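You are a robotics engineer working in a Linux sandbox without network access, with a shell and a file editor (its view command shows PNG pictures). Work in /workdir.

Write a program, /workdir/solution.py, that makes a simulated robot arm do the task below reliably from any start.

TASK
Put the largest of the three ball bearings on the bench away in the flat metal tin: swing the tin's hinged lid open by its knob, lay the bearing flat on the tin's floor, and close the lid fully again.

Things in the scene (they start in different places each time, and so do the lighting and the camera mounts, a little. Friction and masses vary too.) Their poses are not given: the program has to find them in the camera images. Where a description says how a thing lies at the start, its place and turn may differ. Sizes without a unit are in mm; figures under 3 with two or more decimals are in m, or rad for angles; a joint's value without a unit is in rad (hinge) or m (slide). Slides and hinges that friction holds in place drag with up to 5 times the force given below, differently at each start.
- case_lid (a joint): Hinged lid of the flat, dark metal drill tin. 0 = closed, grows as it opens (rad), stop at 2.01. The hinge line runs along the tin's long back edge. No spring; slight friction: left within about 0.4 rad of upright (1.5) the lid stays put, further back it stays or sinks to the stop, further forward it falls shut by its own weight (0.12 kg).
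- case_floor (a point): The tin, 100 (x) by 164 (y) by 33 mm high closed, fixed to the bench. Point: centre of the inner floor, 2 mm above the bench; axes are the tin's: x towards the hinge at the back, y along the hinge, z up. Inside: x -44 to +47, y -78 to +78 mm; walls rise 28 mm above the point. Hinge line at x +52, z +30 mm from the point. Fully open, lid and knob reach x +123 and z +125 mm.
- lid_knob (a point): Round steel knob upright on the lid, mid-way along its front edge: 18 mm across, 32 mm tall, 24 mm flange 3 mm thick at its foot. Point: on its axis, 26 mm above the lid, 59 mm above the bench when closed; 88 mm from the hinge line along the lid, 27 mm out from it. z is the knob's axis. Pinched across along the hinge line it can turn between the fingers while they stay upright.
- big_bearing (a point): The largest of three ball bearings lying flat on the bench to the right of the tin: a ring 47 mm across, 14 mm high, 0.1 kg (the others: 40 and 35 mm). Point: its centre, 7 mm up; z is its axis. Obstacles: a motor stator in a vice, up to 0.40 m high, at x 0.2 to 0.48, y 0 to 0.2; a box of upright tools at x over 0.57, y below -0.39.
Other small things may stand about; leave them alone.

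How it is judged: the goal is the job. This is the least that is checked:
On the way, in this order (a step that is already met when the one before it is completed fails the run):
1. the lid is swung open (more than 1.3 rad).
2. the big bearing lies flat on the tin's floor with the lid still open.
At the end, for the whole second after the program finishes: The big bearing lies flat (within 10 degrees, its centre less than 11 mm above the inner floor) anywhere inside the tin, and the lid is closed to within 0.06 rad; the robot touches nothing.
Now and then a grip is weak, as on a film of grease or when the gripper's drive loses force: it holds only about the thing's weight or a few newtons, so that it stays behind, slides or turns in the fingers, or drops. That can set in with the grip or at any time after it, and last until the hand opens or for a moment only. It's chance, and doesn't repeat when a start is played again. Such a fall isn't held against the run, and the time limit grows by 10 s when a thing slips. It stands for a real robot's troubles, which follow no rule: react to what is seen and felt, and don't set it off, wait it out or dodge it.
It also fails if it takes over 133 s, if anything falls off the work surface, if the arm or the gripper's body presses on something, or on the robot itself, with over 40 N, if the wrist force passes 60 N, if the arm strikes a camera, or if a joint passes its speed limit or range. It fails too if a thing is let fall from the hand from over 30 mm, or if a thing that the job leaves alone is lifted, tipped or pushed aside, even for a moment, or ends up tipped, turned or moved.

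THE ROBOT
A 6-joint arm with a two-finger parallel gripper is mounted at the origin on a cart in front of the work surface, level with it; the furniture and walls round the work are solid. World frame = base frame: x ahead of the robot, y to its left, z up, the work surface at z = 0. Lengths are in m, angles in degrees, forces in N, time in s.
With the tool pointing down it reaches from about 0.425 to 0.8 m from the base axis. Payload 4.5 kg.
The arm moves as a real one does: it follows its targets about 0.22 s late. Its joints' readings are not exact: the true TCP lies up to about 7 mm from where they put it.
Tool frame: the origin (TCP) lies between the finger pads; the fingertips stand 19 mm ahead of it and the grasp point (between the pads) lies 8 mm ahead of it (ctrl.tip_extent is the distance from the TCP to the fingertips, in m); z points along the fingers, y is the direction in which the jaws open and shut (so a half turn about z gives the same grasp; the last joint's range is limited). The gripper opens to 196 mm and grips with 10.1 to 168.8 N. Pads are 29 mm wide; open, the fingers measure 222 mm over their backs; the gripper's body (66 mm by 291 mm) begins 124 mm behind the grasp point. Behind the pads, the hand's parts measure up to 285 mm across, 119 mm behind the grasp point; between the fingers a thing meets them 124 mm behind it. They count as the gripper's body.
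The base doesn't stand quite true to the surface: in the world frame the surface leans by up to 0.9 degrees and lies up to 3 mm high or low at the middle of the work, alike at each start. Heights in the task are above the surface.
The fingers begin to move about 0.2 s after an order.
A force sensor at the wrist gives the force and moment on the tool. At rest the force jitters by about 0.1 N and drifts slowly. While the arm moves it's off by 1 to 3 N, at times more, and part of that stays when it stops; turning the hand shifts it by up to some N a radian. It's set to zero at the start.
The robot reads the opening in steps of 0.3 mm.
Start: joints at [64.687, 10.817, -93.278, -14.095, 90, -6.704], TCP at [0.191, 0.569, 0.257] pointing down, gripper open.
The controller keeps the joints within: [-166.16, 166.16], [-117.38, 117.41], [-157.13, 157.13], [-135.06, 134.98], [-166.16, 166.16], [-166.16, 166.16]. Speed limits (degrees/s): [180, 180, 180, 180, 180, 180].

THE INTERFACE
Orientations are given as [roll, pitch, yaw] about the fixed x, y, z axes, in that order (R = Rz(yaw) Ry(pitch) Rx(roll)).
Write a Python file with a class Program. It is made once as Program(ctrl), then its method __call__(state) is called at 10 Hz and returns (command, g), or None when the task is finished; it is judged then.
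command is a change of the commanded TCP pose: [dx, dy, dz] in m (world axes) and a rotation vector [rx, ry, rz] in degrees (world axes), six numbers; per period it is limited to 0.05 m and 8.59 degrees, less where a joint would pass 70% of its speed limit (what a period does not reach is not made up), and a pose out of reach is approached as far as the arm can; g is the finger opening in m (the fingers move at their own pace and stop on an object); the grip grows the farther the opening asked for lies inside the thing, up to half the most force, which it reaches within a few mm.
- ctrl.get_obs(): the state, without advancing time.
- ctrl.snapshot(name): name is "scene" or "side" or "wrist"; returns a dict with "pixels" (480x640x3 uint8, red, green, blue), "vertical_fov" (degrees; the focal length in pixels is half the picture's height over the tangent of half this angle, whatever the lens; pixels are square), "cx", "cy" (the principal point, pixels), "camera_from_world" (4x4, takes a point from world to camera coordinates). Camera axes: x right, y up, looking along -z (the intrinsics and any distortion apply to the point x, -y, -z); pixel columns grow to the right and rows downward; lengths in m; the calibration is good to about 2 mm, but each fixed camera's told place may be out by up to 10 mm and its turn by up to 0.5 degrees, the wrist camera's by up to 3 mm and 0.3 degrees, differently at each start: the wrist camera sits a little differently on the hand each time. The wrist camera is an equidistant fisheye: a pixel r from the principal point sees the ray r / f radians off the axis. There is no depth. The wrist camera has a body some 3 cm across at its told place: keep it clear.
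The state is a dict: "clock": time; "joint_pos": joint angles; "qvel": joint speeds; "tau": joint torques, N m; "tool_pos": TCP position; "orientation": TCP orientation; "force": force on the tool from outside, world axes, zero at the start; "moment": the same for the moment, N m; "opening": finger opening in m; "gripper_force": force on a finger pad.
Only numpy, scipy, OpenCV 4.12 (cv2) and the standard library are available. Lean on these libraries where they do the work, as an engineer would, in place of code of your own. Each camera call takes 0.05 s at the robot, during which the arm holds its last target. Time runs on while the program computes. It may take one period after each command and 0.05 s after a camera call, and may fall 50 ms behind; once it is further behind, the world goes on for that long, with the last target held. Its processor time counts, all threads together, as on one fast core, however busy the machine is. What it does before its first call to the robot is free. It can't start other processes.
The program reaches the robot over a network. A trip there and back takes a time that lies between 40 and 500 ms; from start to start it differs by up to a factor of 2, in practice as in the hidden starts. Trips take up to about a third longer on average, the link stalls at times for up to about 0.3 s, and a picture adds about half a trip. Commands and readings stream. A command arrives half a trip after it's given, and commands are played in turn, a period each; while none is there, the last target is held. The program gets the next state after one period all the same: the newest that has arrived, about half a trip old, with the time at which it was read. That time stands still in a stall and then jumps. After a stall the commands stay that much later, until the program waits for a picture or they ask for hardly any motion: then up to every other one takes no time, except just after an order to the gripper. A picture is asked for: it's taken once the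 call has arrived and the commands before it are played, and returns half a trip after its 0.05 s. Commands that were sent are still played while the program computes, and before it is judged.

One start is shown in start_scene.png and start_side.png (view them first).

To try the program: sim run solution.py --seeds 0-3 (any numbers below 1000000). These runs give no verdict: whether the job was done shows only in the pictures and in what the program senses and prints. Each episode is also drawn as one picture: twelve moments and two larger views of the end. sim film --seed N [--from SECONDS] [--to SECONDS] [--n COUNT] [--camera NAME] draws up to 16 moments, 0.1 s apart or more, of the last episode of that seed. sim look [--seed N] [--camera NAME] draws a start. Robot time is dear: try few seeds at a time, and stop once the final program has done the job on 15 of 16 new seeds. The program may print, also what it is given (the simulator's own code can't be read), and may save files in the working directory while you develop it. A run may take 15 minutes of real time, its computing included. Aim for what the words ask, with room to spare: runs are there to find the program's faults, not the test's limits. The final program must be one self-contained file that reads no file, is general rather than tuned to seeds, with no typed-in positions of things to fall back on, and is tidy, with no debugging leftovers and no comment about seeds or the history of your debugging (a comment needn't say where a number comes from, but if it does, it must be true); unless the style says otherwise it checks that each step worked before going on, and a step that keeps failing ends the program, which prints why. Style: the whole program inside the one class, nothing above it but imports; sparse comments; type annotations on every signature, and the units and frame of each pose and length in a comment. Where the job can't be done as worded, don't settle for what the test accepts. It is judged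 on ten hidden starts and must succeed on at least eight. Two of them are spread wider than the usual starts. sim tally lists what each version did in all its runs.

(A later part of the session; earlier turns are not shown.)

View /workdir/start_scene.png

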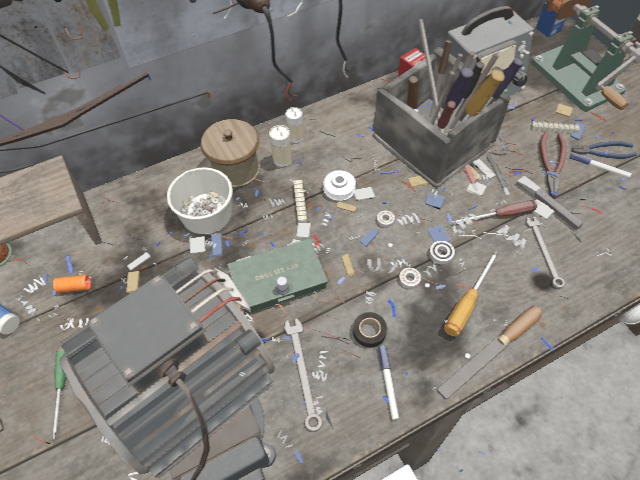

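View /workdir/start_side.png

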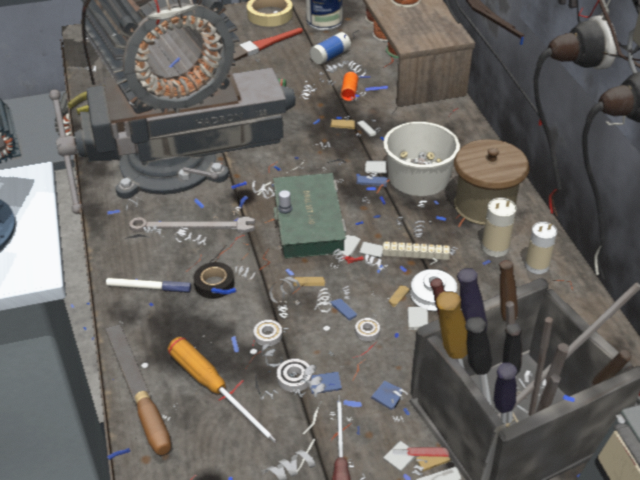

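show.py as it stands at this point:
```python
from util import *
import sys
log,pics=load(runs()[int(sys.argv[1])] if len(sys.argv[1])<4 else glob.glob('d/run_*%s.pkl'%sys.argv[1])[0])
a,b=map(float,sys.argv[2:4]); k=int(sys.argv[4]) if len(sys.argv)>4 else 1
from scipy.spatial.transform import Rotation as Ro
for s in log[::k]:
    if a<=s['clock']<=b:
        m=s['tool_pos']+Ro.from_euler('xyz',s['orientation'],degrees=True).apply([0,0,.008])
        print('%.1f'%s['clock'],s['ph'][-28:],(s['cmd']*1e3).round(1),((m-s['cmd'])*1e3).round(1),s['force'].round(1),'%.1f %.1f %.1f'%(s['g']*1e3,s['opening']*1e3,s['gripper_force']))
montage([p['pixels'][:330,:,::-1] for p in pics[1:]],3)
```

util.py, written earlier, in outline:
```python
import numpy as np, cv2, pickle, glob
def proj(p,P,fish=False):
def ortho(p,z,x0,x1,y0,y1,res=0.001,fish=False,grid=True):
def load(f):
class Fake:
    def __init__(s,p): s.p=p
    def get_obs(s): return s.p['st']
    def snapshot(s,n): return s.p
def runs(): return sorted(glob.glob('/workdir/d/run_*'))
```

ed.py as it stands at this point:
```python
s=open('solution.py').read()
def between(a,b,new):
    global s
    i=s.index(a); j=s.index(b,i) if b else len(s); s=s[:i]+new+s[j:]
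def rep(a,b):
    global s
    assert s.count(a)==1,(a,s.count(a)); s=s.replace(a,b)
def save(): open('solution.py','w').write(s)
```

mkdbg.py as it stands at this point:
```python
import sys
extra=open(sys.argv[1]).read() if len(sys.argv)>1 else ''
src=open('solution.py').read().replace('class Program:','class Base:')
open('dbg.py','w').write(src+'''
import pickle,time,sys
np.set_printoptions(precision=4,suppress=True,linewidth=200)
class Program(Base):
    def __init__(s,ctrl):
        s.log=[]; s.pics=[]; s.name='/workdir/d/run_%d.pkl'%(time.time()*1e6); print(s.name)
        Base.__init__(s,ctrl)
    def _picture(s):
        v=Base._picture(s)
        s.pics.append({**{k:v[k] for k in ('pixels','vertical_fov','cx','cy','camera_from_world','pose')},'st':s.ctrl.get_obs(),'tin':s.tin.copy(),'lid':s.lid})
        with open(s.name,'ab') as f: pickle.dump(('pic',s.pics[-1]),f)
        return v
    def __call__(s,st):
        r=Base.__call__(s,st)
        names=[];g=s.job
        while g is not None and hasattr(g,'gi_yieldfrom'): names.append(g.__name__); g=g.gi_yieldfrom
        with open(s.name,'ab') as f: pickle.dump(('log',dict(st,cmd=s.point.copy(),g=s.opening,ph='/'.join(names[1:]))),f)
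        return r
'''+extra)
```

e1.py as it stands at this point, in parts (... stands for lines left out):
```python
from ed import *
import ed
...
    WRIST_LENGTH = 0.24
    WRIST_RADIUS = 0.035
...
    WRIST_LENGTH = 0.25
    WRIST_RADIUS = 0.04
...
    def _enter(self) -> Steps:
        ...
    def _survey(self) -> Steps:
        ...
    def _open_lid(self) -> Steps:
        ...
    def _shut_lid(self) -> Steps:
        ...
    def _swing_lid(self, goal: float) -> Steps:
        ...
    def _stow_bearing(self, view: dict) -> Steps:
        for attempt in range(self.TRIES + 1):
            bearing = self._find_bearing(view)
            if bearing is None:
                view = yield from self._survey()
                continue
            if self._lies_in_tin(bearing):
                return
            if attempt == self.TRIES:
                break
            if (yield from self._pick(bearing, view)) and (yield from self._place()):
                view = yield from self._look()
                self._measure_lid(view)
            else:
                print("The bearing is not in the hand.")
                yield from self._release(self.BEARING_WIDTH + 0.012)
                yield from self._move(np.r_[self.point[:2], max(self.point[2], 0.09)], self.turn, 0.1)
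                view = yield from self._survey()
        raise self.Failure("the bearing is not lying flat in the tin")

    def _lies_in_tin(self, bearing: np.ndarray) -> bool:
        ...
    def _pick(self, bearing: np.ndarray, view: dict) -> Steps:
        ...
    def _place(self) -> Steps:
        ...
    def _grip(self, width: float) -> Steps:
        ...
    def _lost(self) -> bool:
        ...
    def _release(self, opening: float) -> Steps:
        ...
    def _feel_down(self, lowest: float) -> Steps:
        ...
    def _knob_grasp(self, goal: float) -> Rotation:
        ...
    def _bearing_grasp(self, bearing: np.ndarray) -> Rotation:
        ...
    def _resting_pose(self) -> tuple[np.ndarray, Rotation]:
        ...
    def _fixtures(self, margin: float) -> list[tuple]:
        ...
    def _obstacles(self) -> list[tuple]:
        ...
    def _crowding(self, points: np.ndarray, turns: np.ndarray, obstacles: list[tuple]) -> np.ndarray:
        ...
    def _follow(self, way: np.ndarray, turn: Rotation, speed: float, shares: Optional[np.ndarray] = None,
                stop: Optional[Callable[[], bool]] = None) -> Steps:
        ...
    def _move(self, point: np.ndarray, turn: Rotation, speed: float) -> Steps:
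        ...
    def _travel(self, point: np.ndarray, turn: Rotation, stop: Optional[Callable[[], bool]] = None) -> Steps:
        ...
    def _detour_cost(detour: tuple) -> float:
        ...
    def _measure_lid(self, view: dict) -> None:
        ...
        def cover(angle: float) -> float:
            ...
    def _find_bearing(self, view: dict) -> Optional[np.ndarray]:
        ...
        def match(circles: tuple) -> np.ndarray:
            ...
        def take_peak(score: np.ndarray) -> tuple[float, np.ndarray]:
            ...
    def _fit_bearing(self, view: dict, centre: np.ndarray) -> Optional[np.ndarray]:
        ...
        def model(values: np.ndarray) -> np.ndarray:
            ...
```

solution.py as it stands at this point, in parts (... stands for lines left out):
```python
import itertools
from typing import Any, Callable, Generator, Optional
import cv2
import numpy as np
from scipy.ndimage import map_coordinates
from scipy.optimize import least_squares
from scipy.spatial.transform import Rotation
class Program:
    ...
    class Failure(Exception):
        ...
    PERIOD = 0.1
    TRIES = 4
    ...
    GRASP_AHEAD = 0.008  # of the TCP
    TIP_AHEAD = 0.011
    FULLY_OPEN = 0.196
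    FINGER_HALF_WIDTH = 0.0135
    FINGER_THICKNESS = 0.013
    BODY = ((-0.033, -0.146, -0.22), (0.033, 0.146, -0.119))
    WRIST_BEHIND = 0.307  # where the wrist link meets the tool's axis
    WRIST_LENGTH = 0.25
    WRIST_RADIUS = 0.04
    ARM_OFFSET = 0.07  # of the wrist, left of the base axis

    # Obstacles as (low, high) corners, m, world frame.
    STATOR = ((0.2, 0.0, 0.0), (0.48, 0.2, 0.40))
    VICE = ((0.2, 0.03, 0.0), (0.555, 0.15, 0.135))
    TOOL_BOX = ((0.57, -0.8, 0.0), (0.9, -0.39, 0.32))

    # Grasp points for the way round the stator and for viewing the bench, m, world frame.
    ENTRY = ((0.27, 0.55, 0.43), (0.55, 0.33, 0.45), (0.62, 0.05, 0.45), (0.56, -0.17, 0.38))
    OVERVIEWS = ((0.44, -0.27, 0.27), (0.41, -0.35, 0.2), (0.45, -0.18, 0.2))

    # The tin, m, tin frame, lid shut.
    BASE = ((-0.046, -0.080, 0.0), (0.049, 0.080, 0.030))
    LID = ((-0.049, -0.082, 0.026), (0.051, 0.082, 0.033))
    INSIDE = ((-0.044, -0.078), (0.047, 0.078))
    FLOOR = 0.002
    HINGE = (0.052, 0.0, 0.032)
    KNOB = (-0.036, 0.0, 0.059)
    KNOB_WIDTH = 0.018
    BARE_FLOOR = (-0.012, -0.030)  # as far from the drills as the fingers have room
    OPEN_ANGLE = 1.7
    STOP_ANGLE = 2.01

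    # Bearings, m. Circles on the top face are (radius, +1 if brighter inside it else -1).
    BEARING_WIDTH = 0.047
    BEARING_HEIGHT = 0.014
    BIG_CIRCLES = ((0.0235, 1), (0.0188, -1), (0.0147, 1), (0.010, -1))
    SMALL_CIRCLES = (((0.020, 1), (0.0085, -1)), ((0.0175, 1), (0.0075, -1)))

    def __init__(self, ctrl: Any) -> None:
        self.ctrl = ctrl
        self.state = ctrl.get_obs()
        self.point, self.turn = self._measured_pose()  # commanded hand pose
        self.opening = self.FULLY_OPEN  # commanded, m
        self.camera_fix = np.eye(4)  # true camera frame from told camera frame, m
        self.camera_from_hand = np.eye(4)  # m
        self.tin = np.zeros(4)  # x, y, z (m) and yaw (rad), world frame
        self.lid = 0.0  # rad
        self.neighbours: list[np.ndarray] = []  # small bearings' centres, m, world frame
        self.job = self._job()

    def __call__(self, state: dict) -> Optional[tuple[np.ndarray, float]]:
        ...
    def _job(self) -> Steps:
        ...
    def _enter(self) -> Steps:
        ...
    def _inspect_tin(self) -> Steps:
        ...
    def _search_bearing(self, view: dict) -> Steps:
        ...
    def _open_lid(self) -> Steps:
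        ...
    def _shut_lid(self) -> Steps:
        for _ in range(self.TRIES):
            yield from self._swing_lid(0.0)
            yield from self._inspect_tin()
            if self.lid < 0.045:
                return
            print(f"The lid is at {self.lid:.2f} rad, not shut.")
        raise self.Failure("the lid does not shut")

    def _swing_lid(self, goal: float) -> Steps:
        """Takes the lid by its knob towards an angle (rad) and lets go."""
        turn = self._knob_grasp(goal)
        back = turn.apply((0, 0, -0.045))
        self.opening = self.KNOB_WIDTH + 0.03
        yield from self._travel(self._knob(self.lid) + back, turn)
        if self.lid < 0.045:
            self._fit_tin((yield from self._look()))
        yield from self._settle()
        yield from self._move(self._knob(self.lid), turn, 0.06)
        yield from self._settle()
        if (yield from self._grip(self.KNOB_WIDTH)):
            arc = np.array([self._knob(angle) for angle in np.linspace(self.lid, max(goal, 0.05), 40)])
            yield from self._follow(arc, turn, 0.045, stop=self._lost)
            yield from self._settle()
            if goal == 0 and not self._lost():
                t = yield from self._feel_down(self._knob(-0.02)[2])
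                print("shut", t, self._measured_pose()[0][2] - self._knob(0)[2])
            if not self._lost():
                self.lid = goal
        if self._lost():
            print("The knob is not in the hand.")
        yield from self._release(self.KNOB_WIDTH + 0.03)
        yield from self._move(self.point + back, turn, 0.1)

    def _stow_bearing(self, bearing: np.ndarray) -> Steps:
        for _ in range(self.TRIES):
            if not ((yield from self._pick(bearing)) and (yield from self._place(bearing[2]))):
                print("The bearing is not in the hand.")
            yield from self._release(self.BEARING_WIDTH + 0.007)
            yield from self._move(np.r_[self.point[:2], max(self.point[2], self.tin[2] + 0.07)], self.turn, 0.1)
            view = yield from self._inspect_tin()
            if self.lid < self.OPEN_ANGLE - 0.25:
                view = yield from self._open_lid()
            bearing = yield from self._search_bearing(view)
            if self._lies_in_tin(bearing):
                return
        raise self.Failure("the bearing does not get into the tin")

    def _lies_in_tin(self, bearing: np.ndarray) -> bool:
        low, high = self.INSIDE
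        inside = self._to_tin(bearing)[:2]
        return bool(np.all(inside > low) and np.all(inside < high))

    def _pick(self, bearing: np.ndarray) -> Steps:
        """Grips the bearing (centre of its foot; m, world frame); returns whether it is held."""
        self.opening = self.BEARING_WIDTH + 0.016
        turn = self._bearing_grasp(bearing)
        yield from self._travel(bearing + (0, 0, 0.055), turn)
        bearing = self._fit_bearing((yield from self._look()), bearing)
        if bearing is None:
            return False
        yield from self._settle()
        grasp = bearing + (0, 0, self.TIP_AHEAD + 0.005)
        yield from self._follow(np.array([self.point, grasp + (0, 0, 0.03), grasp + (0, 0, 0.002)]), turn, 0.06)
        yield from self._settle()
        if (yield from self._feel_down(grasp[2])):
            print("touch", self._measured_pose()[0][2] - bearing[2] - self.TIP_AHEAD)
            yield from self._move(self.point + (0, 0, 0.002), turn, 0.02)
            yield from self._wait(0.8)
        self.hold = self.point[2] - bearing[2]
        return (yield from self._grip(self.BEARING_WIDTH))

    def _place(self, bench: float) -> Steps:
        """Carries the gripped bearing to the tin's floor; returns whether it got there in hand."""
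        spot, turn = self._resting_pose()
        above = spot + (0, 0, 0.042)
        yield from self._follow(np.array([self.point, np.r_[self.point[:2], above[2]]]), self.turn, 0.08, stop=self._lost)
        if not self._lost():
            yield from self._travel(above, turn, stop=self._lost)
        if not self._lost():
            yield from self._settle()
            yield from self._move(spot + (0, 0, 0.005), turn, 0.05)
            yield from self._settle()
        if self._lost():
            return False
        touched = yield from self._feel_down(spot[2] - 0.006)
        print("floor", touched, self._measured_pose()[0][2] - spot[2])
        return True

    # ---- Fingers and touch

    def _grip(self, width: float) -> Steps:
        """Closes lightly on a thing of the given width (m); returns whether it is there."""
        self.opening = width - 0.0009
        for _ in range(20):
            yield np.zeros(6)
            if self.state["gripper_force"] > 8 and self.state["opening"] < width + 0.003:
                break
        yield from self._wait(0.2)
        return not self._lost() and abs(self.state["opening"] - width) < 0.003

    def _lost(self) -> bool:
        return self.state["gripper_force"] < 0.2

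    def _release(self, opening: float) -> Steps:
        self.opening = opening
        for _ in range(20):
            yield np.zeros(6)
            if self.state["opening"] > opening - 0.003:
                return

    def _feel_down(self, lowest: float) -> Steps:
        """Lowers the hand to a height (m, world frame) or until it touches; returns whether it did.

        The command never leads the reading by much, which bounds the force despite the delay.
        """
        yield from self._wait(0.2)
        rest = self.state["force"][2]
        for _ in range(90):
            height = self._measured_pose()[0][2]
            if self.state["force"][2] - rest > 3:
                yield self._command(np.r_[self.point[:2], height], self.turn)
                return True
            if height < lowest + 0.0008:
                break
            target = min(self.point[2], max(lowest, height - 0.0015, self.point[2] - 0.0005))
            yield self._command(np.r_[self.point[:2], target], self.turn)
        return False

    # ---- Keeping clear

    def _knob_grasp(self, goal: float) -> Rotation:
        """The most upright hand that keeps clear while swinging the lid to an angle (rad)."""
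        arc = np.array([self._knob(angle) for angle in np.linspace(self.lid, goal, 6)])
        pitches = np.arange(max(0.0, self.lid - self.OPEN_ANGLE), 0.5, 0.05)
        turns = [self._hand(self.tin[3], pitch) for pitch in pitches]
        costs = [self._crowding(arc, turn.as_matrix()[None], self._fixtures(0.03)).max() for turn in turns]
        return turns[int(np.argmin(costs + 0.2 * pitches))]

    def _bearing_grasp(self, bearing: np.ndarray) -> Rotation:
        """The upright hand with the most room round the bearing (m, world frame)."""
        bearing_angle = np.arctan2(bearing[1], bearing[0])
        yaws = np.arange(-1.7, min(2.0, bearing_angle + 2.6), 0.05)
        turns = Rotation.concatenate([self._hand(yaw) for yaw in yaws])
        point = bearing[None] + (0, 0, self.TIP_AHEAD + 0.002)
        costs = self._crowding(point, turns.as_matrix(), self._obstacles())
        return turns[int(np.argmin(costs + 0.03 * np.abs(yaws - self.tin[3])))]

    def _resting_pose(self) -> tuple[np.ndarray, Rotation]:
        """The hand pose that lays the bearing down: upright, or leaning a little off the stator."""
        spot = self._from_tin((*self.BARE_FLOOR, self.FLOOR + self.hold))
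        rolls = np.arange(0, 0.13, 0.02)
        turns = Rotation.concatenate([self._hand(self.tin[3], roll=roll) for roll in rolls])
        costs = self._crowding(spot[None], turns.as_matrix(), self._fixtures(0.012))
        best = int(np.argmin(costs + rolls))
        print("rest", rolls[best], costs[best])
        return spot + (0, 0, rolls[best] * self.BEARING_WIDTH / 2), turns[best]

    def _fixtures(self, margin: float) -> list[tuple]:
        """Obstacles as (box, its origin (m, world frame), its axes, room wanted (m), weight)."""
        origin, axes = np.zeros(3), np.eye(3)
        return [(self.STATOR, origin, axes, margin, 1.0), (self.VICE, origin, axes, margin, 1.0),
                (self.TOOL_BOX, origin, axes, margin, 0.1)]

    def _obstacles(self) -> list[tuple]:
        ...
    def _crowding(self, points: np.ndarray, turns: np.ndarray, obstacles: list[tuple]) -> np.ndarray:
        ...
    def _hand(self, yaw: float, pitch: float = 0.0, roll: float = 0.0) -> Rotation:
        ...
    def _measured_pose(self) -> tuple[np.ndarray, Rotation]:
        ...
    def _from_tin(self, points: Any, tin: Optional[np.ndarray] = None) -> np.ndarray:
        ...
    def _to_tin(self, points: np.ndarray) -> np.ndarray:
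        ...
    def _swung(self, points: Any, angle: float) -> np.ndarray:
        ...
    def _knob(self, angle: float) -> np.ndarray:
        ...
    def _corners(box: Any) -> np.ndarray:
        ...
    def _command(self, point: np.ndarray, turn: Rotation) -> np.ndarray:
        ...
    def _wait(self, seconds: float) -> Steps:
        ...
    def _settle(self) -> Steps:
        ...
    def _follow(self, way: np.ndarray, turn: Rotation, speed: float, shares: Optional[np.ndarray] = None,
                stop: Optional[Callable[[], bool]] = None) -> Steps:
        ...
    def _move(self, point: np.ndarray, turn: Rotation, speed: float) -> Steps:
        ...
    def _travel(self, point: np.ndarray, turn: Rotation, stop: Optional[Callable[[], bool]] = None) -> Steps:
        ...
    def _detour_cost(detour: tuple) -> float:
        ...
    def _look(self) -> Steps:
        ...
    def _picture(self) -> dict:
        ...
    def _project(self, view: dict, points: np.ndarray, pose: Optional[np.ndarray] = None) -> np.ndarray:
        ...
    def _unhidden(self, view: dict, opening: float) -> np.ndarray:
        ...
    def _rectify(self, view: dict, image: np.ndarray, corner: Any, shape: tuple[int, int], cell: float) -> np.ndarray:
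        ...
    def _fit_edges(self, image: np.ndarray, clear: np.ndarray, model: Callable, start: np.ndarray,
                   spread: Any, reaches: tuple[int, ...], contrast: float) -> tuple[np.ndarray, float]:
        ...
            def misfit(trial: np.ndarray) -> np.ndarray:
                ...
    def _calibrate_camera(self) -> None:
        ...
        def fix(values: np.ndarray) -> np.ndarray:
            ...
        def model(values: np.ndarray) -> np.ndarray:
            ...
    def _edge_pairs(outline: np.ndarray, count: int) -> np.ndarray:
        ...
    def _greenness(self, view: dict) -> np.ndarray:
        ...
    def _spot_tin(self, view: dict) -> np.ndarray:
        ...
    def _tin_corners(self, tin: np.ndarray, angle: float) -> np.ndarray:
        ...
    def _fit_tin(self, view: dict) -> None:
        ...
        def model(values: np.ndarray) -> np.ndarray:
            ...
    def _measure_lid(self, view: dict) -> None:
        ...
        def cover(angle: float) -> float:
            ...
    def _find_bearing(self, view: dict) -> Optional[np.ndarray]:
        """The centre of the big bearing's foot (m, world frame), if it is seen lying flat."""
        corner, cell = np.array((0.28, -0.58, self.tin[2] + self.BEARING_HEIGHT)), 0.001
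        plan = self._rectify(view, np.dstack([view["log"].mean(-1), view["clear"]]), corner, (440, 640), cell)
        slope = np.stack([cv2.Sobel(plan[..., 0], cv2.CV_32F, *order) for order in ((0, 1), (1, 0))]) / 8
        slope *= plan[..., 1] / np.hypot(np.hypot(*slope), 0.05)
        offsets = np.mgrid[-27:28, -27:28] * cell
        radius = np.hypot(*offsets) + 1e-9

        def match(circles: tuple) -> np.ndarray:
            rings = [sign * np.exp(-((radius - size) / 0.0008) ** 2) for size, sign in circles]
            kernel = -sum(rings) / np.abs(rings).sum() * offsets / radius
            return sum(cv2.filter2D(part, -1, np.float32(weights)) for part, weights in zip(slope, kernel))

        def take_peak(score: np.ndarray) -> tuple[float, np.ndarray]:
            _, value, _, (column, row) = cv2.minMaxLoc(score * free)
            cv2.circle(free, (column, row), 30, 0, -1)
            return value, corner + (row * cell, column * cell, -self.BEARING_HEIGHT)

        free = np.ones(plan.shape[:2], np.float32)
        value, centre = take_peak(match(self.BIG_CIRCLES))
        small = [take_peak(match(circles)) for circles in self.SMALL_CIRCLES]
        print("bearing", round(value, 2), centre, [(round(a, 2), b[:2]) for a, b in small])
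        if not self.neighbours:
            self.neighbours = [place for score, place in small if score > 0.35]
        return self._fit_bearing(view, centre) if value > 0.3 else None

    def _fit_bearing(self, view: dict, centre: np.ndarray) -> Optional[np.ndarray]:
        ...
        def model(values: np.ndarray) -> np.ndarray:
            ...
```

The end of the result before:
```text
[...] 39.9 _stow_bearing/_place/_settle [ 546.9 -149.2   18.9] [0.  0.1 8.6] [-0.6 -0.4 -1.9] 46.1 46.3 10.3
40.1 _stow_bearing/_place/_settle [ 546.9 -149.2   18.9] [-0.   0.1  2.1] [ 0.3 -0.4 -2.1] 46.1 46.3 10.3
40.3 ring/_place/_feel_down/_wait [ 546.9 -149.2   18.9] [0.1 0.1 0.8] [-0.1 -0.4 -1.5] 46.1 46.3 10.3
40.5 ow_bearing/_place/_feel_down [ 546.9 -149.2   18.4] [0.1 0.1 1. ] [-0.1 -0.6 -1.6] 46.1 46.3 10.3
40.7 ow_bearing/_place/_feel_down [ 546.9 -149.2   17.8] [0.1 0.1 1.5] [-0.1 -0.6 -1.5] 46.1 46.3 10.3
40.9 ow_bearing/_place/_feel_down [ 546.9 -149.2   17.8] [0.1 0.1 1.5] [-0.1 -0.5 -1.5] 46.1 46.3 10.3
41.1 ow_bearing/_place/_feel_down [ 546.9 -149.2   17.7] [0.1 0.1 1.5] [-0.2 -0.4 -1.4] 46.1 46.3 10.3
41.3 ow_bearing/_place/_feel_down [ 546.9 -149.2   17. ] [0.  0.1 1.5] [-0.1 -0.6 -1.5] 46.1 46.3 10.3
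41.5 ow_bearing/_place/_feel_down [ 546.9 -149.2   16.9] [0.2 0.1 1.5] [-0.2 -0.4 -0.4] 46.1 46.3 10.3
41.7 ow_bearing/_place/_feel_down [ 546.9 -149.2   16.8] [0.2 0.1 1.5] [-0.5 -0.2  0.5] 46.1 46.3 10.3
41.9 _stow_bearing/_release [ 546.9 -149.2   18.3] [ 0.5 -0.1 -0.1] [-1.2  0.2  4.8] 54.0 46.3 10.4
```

```bash
cd /workdir; sim film --seed 3 --from 27 --to 29 --n 1 --camera side; sim film --seed 3 --from 27 --to 29 --n 1 --camera scene;  python3 show.py 086691 23.5 27 2 | cut -c1-130; python3 -c "
from util import *
log,pics=load(glob.glob('d/run_*086691.pkl')[0])
print([s['orientation'] for s in log if 28<s['clock']<28.2])
import os; fs=sorted(glob.glob('pics/part*'),key=os.path.getmtime)[-2:]
ims=[cv2.imread(f) for f in fs]; print([i.shape for i in ims])
cv2.imwrite('o2.png',np.hstack(ims))"
```

View /workdir/o2.png

View /workdir/o.png

```text
picture: /workdir/pics/part_2_3.png
picture: /workdir/pics/part_3_3.png
23.7 _stow_bearing/_pick/_settle [ 537.  -399.1   14. ] [ 1.1 -2.5  4.5] [-15.9   9.8  20.1] 63.0 63.0 0.0
23.9 _stow_bearing/_pick/_settle [ 537.  -399.1   14. ] [ 1.3 -2.9  4.3] [-17.5  11.1  22.2] 63.0 63.0 0.0
24.1 _stow_bearing/_pick/_settle [ 537.  -399.1   14. ] [ 1.3 -3.   4.3] [-17.7  10.6  22.2] 63.0 63.0 0.0
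24.3 _stow_bearing/_pick/_settle [ 537.  -399.1   14. ] [ 1.3 -3.   4.2] [-17.8  10.8  22.3] 63.0 63.0 0.0
24.5 _stow_bearing/_pick/_settle [ 537.  -399.1   14. ] [ 1.3 -3.   4.3] [-18.   10.9  22.3] 63.0 63.0 0.0
24.7 _stow_bearing/_pick/_settle [ 537.  -399.1   14. ] [ 1.3 -3.   4.3] [-17.9  10.9  22.3] 63.0 63.0 0.0
24.9 _stow_bearing/_pick/_settle [ 537.  -399.1   14. ] [ 1.3 -3.   4.2] [-18.   10.9  22.2] 63.0 63.0 0.0
25.1 _stow_bearing/_pick/_settle [ 537.  -399.1   14. ] [ 1.3 -3.   4.2] [-18.   11.   22.3] 63.0 63.0 0.0
25.3 _stow_bearing/_pick/_settle [ 537.  -399.1   14. ] [ 1.3 -3.   4.2] [-18.   11.   22.2] 63.0 63.0 0.0
25.4 aring/_pick/_feel_down/_wait [ 537.  -399.1   14. ] [ 1.3 -3.   4.2] [-17.9  10.9  22.3] 63.0 63.0 0.0
25.7 tow_bearing/_pick/_feel_down [ 537.  -399.1   14. ] [ 1.3 -3.   4.2] [-18.   10.9  22.3] 63.0 63.0 0.0
25.9 tow_bearing/_pick/_feel_down [ 537.  -399.1   14. ] [ 1.3 -3.   4.2] [-18.   11.   22.3] 63.0 63.0 0.0
26.1 tow_bearing/_pick/_feel_down [ 537.  -399.1   14. ] [ 1.3 -3.   4.3] [-18.   11.   22.3] 63.0 63.0 0.0
26.3 tow_bearing/_pick/_feel_down [ 537.  -399.1   14. ] [ 1.3 -3.   4.2] [-18.   11.1  22.4] 63.0 63.0 0.0
26.5 tow_bearing/_pick/_feel_down [ 537.  -399.1   14. ] [ 1.3 -3.   4.2] [-17.9  11.   22.3] 63.0 63.0 0.0
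26.7 tow_bearing/_pick/_feel_down [ 537.  -399.1   14. ] [ 1.3 -3.   4.2] [-17.9  11.   22.3] 63.0 63.0 0.0
26.9 tow_bearing/_pick/_feel_down [ 537.  -399.1   14. ] [ 1.3 -3.   4.2] [-18.   11.   22.3] 63.0 63.0 0.0
[array([179.4406,  -0.2315,   2.6107]), array([179.4405,  -0.2309,   2.6108])]
[(450, 1200, 3), (450, 1200, 3)]
```

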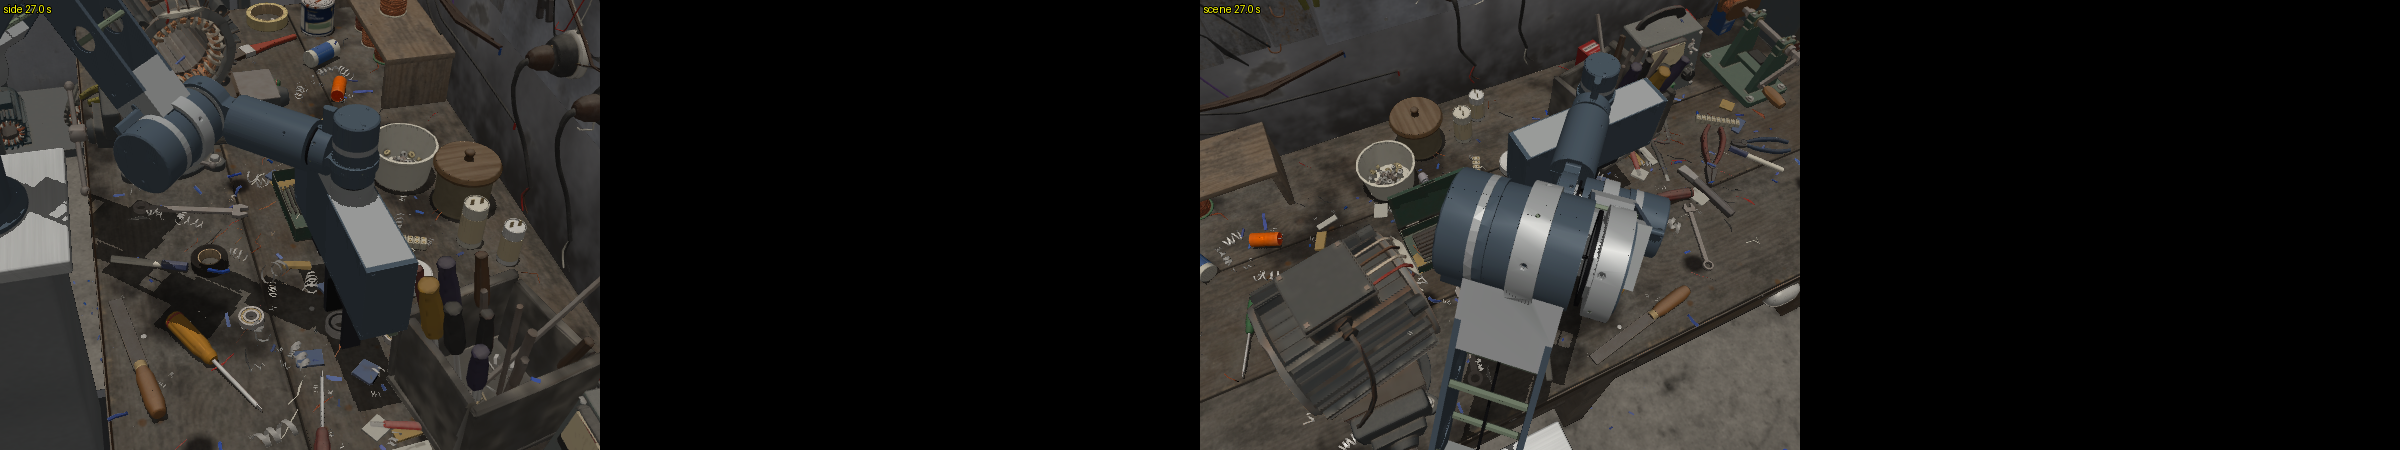

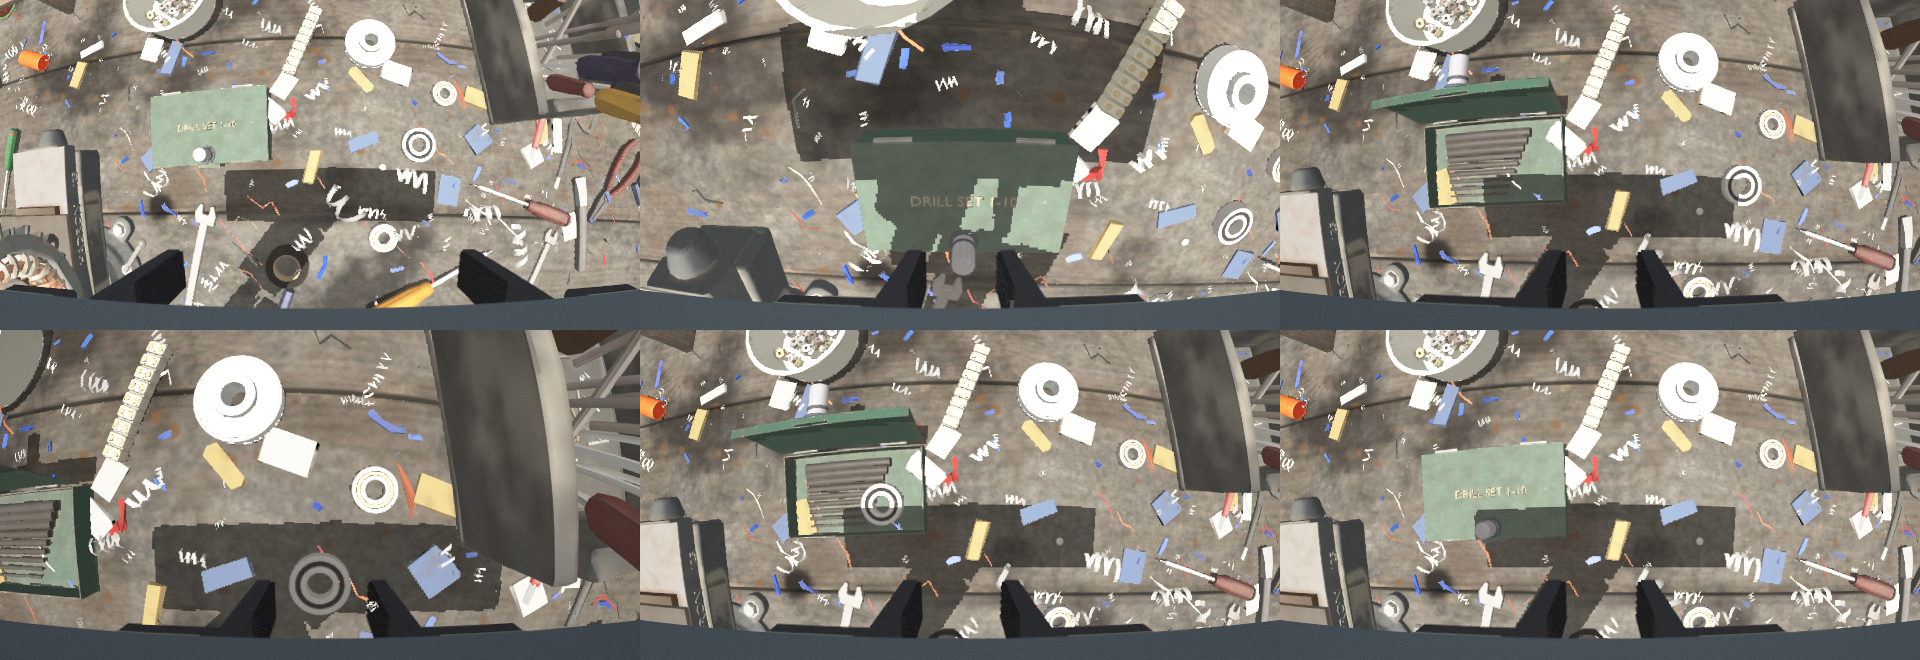

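```bash
cd /workdir; cat > a.py <<'E'
from util import *
log,pics=pickle.load(open(sorted(glob.glob('d/ex1*'))[0],'rb'))
W=[p for p in pics if p['name']=='wrist']; S=[p for p in pics if p['name']=='side'][0]; C=[p for p in pics if p['name']=='scene'][0]
from scipy.optimize import least_squares
def tri(obs):
    r=least_squares(lambda X:np.concatenate([proj(p,X,p['name']=='wrist')-np.array(u)/1.5 for p,u in obs]),[.5,0,.1]); print(r.x,np.abs(r.fun).max())
tri([(S,(708,437)),(C,(716,88)),(W[3],(938,338))])
tri([(S,(656,497)),(C,(640,185)),(W[3],(812,335))])
tri([(S,(685,413)),(C,(646,136))])
tri([(S,(733,400)),(C,(672,82))])
E
python3 a.py
cat > e3.py <<'E'
from ed import *
import ed
rep("    TOOL_BOX = ((0.57, -0.8, 0.0), (0.9, -0.39, 0.32))\n","""    TOOL_BOX = ((0.55, -0.8, 0.0), (0.9, -0.47, 0.30))
    TOOL_ZONE = ((0.57, -0.8, 0.0), (0.9, -0.39, 0.30))  # entered only for a bearing lying by it
""")
rep("                (self.TOOL_BOX, origin, axes, margin, 0.1)]","                (self.TOOL_BOX, origin, axes, 0.03, 1.0), (self.TOOL_ZONE, origin, axes, 0.03, 0.05)]")
rep('''        self.neighbours: list[np.ndarray] = []  # small bearings' centres, m, world frame
''','''        self.neighbours: list[np.ndarray] = []  # other rings' centres, m, world frame
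        self.blocked_yaws: list[float] = []  # rad, world frame
''')
between("    def _swing_lid(","    def _stow_bearing(",'''    def _swing_lid(self, goal: float) -> Steps:
        """Takes the lid by its knob towards an angle (rad) and lets go."""
        turn = self._knob_grasp(goal)
        back = turn.apply((0, 0, -0.045))
        self.opening = self.KNOB_WIDTH + 0.03
        yield from self._travel(self._knob(self.lid) + back, turn)
        if self.lid < self.SHUT_WITHIN:
            self._fit_tin((yield from self._look()))
        yield from self._settle()
        yield from self._move(self._knob(self.lid), turn, 0.06)
        yield from self._settle()
        rest = self.state["force"]
        if (yield from self._grip(self.KNOB_WIDTH, 0.0007)):
            yield from self._guide_knob(goal if goal > 0 else min(self.lid, 0.22), rest)
            if goal == 0:
                arc = np.array([self._knob(angle) for angle in np.linspace(self.lid, -0.08, 12)])
                t = yield from self._feel_down(arc + self.point - arc[0], rest, 0.003, 7.0, self._lost)
                print("shut", t, self._measured_pose()[0][2] - self._knob(0)[2])
                self.lid = 0.0
        if self._lost():
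            print("The knob is not in the hand.")
        yield from self._release(self.KNOB_WIDTH + 0.03)
        yield from self._move(self.point + back, turn, 0.1)

    def _guide_knob(self, goal: float, rest: np.ndarray) -> Steps:
        """Leads the knob round the hinge to an angle (rad), giving way to forces across the arc."""
        first, give = self.lid, np.zeros(3)  # give: m, world frame
        count = int(abs(goal - first) / 0.4 / self.PERIOD) + 2
        for step in range(1, count + 1):
            if self._lost():
                break
            self.lid = first + (goal - first) * (1 - np.cos(np.pi * step / count)) / 2
            radial = self._measured_pose()[0] - self._from_tin(self.HINGE)
            tangent = np.cross(radial / np.linalg.norm(radial), self._from_tin((0, 1, 0)) - self.tin[:3])
            push = self.state["force"] - rest
            push -= tangent * (push @ tangent)
            give = np.clip(give + 0.00012 * self.PERIOD * push, -0.006, 0.006)
            yield self._command(self._knob(self.lid) + give, self.turn)
        yield from self._settle()

''')
rep("self._place(bearing[2])","self._place()")
ed.s=ed.s.replace("self.lid < 0.045","self.lid < self.SHUT_WITHIN")
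rep("    STOP_ANGLE =","    SHUT_WITHIN = 0.035\n    STOP_ANGLE =")
between("    def _pick(","    def _lost(",'''    def _pick(self, bearing: np.ndarray) -> Steps:
        """Grips the bearing (centre of its foot; m, world frame); returns whether it is held."""
        self.opening = self.BEARING_WIDTH + 0.016
        yaw = self._bearing_yaw(bearing)
        turn = self._hand(yaw)
        yield from self._travel(bearing + (0, 0, 0.055), turn)
        bearing = self._fit_bearing((yield from self._look()), bearing)
        if bearing is None:
            return False
        grasp = bearing + (0, 0, self.BEARING_GRASP)
        yield from self._move(grasp + (0, 0, 0.016), turn, 0.06)
        yield from self._settle()
        rest = self.state["force"]
        for height, lead in (0.003, 0.004), (0.0, 0.0015):
            if (yield from self._feel_down(np.array([self.point, grasp + (0, 0, height)]), rest, lead, 4.0)):
                print("touch", self._measured_pose()[0][2] - bearing[2] - self.TIP_AHEAD)
                yield from self._move(self.point + (0, 0, 0.002), turn, 0.02)
                yield from self._wait(0.8)
                break
        if self.point[2] > grasp[2] + 0.006:
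            self.blocked_yaws.append(yaw)
            return False
        return (yield from self._grip(self.BEARING_WIDTH, 0.0009))

    def _place(self) -> Steps:
        """Carries the gripped bearing to the tin's floor; returns whether it got there in hand."""
        spot, turn = self._resting_pose()
        above = spot + (0, 0, 0.042)
        lifted = np.r_[self.point[:2], above[2]]
        yield from self._follow(np.array([self.point, lifted]), self.turn, 0.08, stop=self._lost)
        yield from self._travel(above, turn, stop=self._lost)
        yield from self._settle()
        rest = self.state["force"]
        yield from self._follow(np.array([above, spot + (0, 0, 0.015)]), turn, 0.05, stop=self._lost)
        yield from self._settle()
        for height, lead in (0.004, 0.003), (-0.007, 0.0015):
            way = np.array([self.point, spot + (0, 0, height)])
            if (yield from self._feel_down(way, rest, lead, 4.0, self._lost)):
                print("floor", self._measured_pose()[0][2] - spot[2])
                break
        return not self._lost()

    # ---- Fingers and touch

    def _grip(self, width: float, squeeze: float) -> Steps:
        """Closes to squeeze inside a thing's width (both m); returns whether it holds the thing."""
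        self.opening = width - squeeze
        for _ in range(25):
            yield np.zeros(6)
            if self.state["gripper_force"] > 7 and self.state["opening"] < width + 0.003:
                yield from self._wait(0.2)
                return not self._lost() and self.state["opening"] > width - 0.003
        return False

''')
between("    def _feel_down(","    # ---- Keeping clear",'''    def _feel_down(self, way: np.ndarray, rest: np.ndarray, lead: float, limit: float,
                   stop: Optional[Callable[[], bool]] = None) -> Steps:
        """Creeps down a polyline (m, world frame); returns whether it met limit (N) above rest.

        The command stays within lead (m) of the reading, which bounds the force despite the delay.
        """
        sag = np.clip(self._measured_pose()[0][2] - self.point[2], 0.0005, 0.004)
        upward = (way[0] - way[-1]) / (np.linalg.norm(way[0] - way[-1]) + 1e-9)
        for _ in range(150):
            height = self._measured_pose()[0][2] - sag
            if stop is not None and stop():
                break
            touched = (self.state["force"] - rest) @ upward > limit
            if not touched and height < way[-1, 2] + lead / 3:
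                break
            level = height if touched else np.clip(height - lead, self.point[2] - lead / 4, self.point[2])
            yield self._command(np.array([np.interp(level, way[::-1, 2], axis[::-1]) for axis in way.T]), self.turn)
            if touched:
                return True
        return False

''')
between("    def _bearing_grasp(","    def _resting_pose(",'''    def _bearing_yaw(self, bearing: np.ndarray) -> float:
        """The upright hand's yaw (rad) with the most room round the bearing (m, world frame)."""
        yaws = np.arange(-1.7, min(2.0, np.arctan2(bearing[1], bearing[0]) + 2.6), 0.05)
        turns = Rotation.concatenate([self._hand(yaw) for yaw in yaws])
        costs = self._crowding(bearing[None] + (0, 0, self.TIP_AHEAD), turns.as_matrix(), self._obstacles())
        for blocked in self.blocked_yaws:
            costs += np.abs(np.sin(yaws - blocked)) < 0.4
        costs += 0.03 * np.abs(yaws - self.tin[3])
        print("yaw", yaws[np.argmin(costs)], costs.min())
        return float(yaws[np.argmin(costs)])

''')
rep("self.FLOOR + self.hold","self.FLOOR + self.BEARING_GRASP")
rep("    BIG_CIRCLES =","    BEARING_GRASP = 0.016  # above its foot\n    BIG_CIRCLES =")
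rep('''        small = [take_peak(match(circles)) for circles in self.SMALL_CIRCLES]
''','''        others = np.maximum(*map(match, self.SMALL_CIRCLES))
        small = [take_peak(others) for _ in range(5)]
''')
rep("if score > 0.35]","if score > 0.42]")
rep("        lead: float","        lead: float") if False else None
save()
E
python3 e3.py; sed -i 's/(0.004, 0.003), (-0.007, 0.0015)/(0.004, 0.003), (-0.007, 0.0012)/; s/(0.003, 0.004), (0.0, 0.0015)/(0.003, 0.004), (0.0, 0.0012)/' solution.py; python3 mkdbg.py; sim run dbg.py --seeds 3,10,11,14
```

```text
[ 0.5745 -0.5822  0.2761] 1.8448963046138829
[ 0.5691 -0.5126  0.146 ] 9.651588488628875
[ 0.5918 -0.5085  0.2244] 1.197288264548959
[ 0.6082 -0.5491  0.2725] 0.5537069023558061
seed 3: ran (67.73 s, 0.31 s of it while the program computed)
  peaks (forces smoothed over 0.04 s; joint_speed as a share of its limit): {'wrist_N': 25.91, 'joint_speed': 0.52}
  printed:
    /workdir/d/run_1799219727772788.pkl
    cal [-0.0004  0.0001  0.0022 -0.0008  0.     -0.0002] 0.9875
    tin [ 0.5599 -0.1165 -0.0111  0.0297] 0.9583333333333334
    bearing 0.93 [ 0.536  -0.402  -0.0111] [(0.92, array([ 0.61 , -0.439])), (0.89, array([ 0.406, -0.355])), (0.67, array([ 0.362, -0.22 ])), (0.58, array([0.419, 0.037])), (0.44, array([ 0.448, -0.307]))]
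    fit [ 0.5358 -0.4005 -0.0057] 1.0
    travel 0.0 [0. 0. 0.] 0.5
    tin [ 0.5581 -0.1189 -0.0061  0.0246] 0.9302325581395349
    travel 0.0 [0. 0. 0.] 0.5
    lid 1.73
    yaw 1.950000000000003 0.16585237181527035
    travel 0.56 [0.   0.05 0.  ] 0.75
    fit [ 0.538  -0.4004 -0.0038] 0.8888888888888888
    rest 0.0 0.0
    travel 0.4 [0. 0. 0.] 0.25
    floor 0.0007964044748881814
    travel 0.11 [0. 0. 0.] 0.5
    lid 1.73
    bearing 0.94 [ 0.548  -0.149  -0.0061] [(0.93, array([ 0.61 , -0.437])), (0.6, array([0.421, 0.034])), (0.4, array([ 0.55 , -0.488])), (0.39, array([ 0.414, -0.561])), (0.39, array([ 0.683, -0.027]))]
    fit [ 0.5485 -0.1489 -0.0066] 0.9930555555555556
    travel 0.0 [ 0.  0. -0.] 0.5
    shut True -0.001183607335498521
    travel 0.0 [0. 0. 0.] 0.5
    lid 0.0
    Done: the bearing is in the tin and the lid is shut.
seed 10: ran (67.38 s, 0.34 s of it while the program computed)
  peaks (forces smoothed over 0.04 s; joint_speed as a share of its limit): {'wrist_N': 39.13, 'joint_speed': 0.35}
  printed:
    /workdir/d/run_1799219728122213.pkl
    cal [-0.0025 -0.0008 -0.0009 -0.0017  0.      0.0015] 1.0
    tin [ 0.4801 -0.2559 -0.0074 -0.1518] 0.8541666666666666
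    bearing 0.94 [ 0.526  -0.432  -0.0074] [(0.92, array([ 0.457, -0.39 ])), (0.88, array([ 0.395, -0.369])), (0.61, array([ 0.364, -0.22 ])), (0.57, array([0.421, 0.034])), (0.43, array([ 0.447, -0.306]))]
    fit [ 0.5263 -0.4307 -0.0035] 1.0
    travel 0.0 [ 0.  0. -0.] 0.5
    tin [ 0.4798 -0.2555 -0.0058 -0.1485] 0.7590361445783133
    travel 0.24 [0. 0. 0.] 0.25
    lid 1.72
    yaw 1.9000000000000032 0.83905049501716
    travel 1.46 [-0.08  0.05  0.  ] 0.75
    fit [ 0.5279 -0.4306 -0.003 ] 1.0
    rest 0.0 0.0
    travel 1.34 [-0.08  0.05  0.  ] 0.25
    floor 0.0019221312664559932
    travel 0.0 [0. 0. 0.] 0.5
    lid 1.73
    bearing 0.84 [ 0.465  -0.283  -0.0058] [(0.93, array([ 0.458, -0.389])), (0.91, array([ 0.396, -0.368])), (0.74, array([ 0.365, -0.218])), (0.6, array([0.421, 0.035])), (0.4, array([ 0.55 , -0.489]))]
    fit [ 0.4651 -0.284  -0.0042] 0.8541666666666666
    travel 0.43 [-0.04  0.    0.  ] 0.5
    shut True -0.0015295922683144364
    travel 0.0 [0. 0. 0.] 0.5
    lid 0.0
    Done: the bearing is in the tin and the lid is shut.
seed 11: ran (56.67 s, 0.31 s of it while the program computed)
  peaks (forces smoothed over 0.04 s; joint_speed as a share of its limit): {'wrist_N': 34.87, 'joint_speed': 0.23}
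  printed:
    /workdir/d/run_1799219728109311.pkl
    cal [ 0.0011 -0.0017 -0.0008 -0.001  -0.0006 -0.0033] 0.975
    tin [ 0.539  -0.2452 -0.008  -0.1905] 0.9583333333333334
    bearing 0.89 [ 0.459 -0.433 -0.008] [(0.93, array([ 0.533, -0.396])), (0.85, array([ 0.399, -0.367])), (0.66, array([ 0.364, -0.221])), (0.56, array([0.42 , 0.033])), (0.5, array([ 0.446, -0.306]))]
    fit [ 0.4598 -0.4313 -0.0034] 0.9513888888888888
    travel 0.0 [0. 0. 0.] 0.5
    tin [ 0.5388 -0.244  -0.0056 -0.1924] 0.8571428571428571
    travel 0.6 [0.   0.   0.04] 0.5
    lid 1.72
    yaw -0.09999999999999853 0.014859807857825643
    travel 0.08 [0. 0. 0.] 0.5
    fit [ 0.4604 -0.4287 -0.0045] 0.9791666666666666
    rest 0.0 0.0
    travel 0.24 [0. 0. 0.] 0.5
    floor 0.00046815909235433176
    travel 0.0 [-0.  0.  0.] 0.5
    lid 1.72
    bearing 0.95 [ 0.522  -0.272  -0.0056] [(0.94, array([ 0.533, -0.395])), (0.89, array([ 0.4  , -0.366])), (0.62, array([0.421, 0.032])), (0.4, array([ 0.551, -0.49 ])), (0.4, array([ 0.683, -0.031]))]
    fit [ 0.5224 -0.2718 -0.0056] 1.0
    travel 0.66 [0.   0.   0.04] 0.5
    shut True -0.002139649656440208
    travel 0.0 [0. 0. 0.] 0.5
    lid 0.0
    Done: the bearing is in the tin and the lid is shut.
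seed 14: stopped at 18.08 s: the arm or the gripper's body pressed on something with over 40 N (arm upper on stator_c3) (18.08 s, 0.12 s of it while the program computed)
  peaks (forces smoothed over 0.04 s; joint_speed as a share of its limit): {'wrist_N': 13.43, 'joint_speed': 0.49}
  printed:
    /workdir/d/run_1799219728226992.pkl
    cal [ 0.      0.0002  0.0008 -0.006  -0.0005 -0.    ] 1.0
    tin [ 0.6054 -0.0677 -0.0099  0.1395] 0.9166666666666666
    bearing 0.94 [ 0.589  -0.295  -0.0099] [(0.89, array([ 0.422, -0.378])), (0.83, array([ 0.48 , -0.423])), (0.62, array([ 0.365, -0.22 ])), (0.6, array([0.422, 0.036])), (0.39, array([ 0.688, -0.025]))]
    fit [ 0.5882 -0.295  -0.0068] 1.0
    travel 0.0 [ 0. -0.  0.] 0.5
    tin [ 0.6022 -0.0707 -0.0058  0.1354] 0.8255813953488372
    travel 0.0 [ 0. -0.  0.] 0.5
seed 3 drawn, picture: /workdir/pics/film_16_3.png
seed 10 drawn, picture: /workdir/pics/film_16_10.png
seed 11 drawn, picture: /workdir/pics/film_16_11.png
seed 14 drawn, picture: /workdir/pics/film_16_14.png
4 run
```

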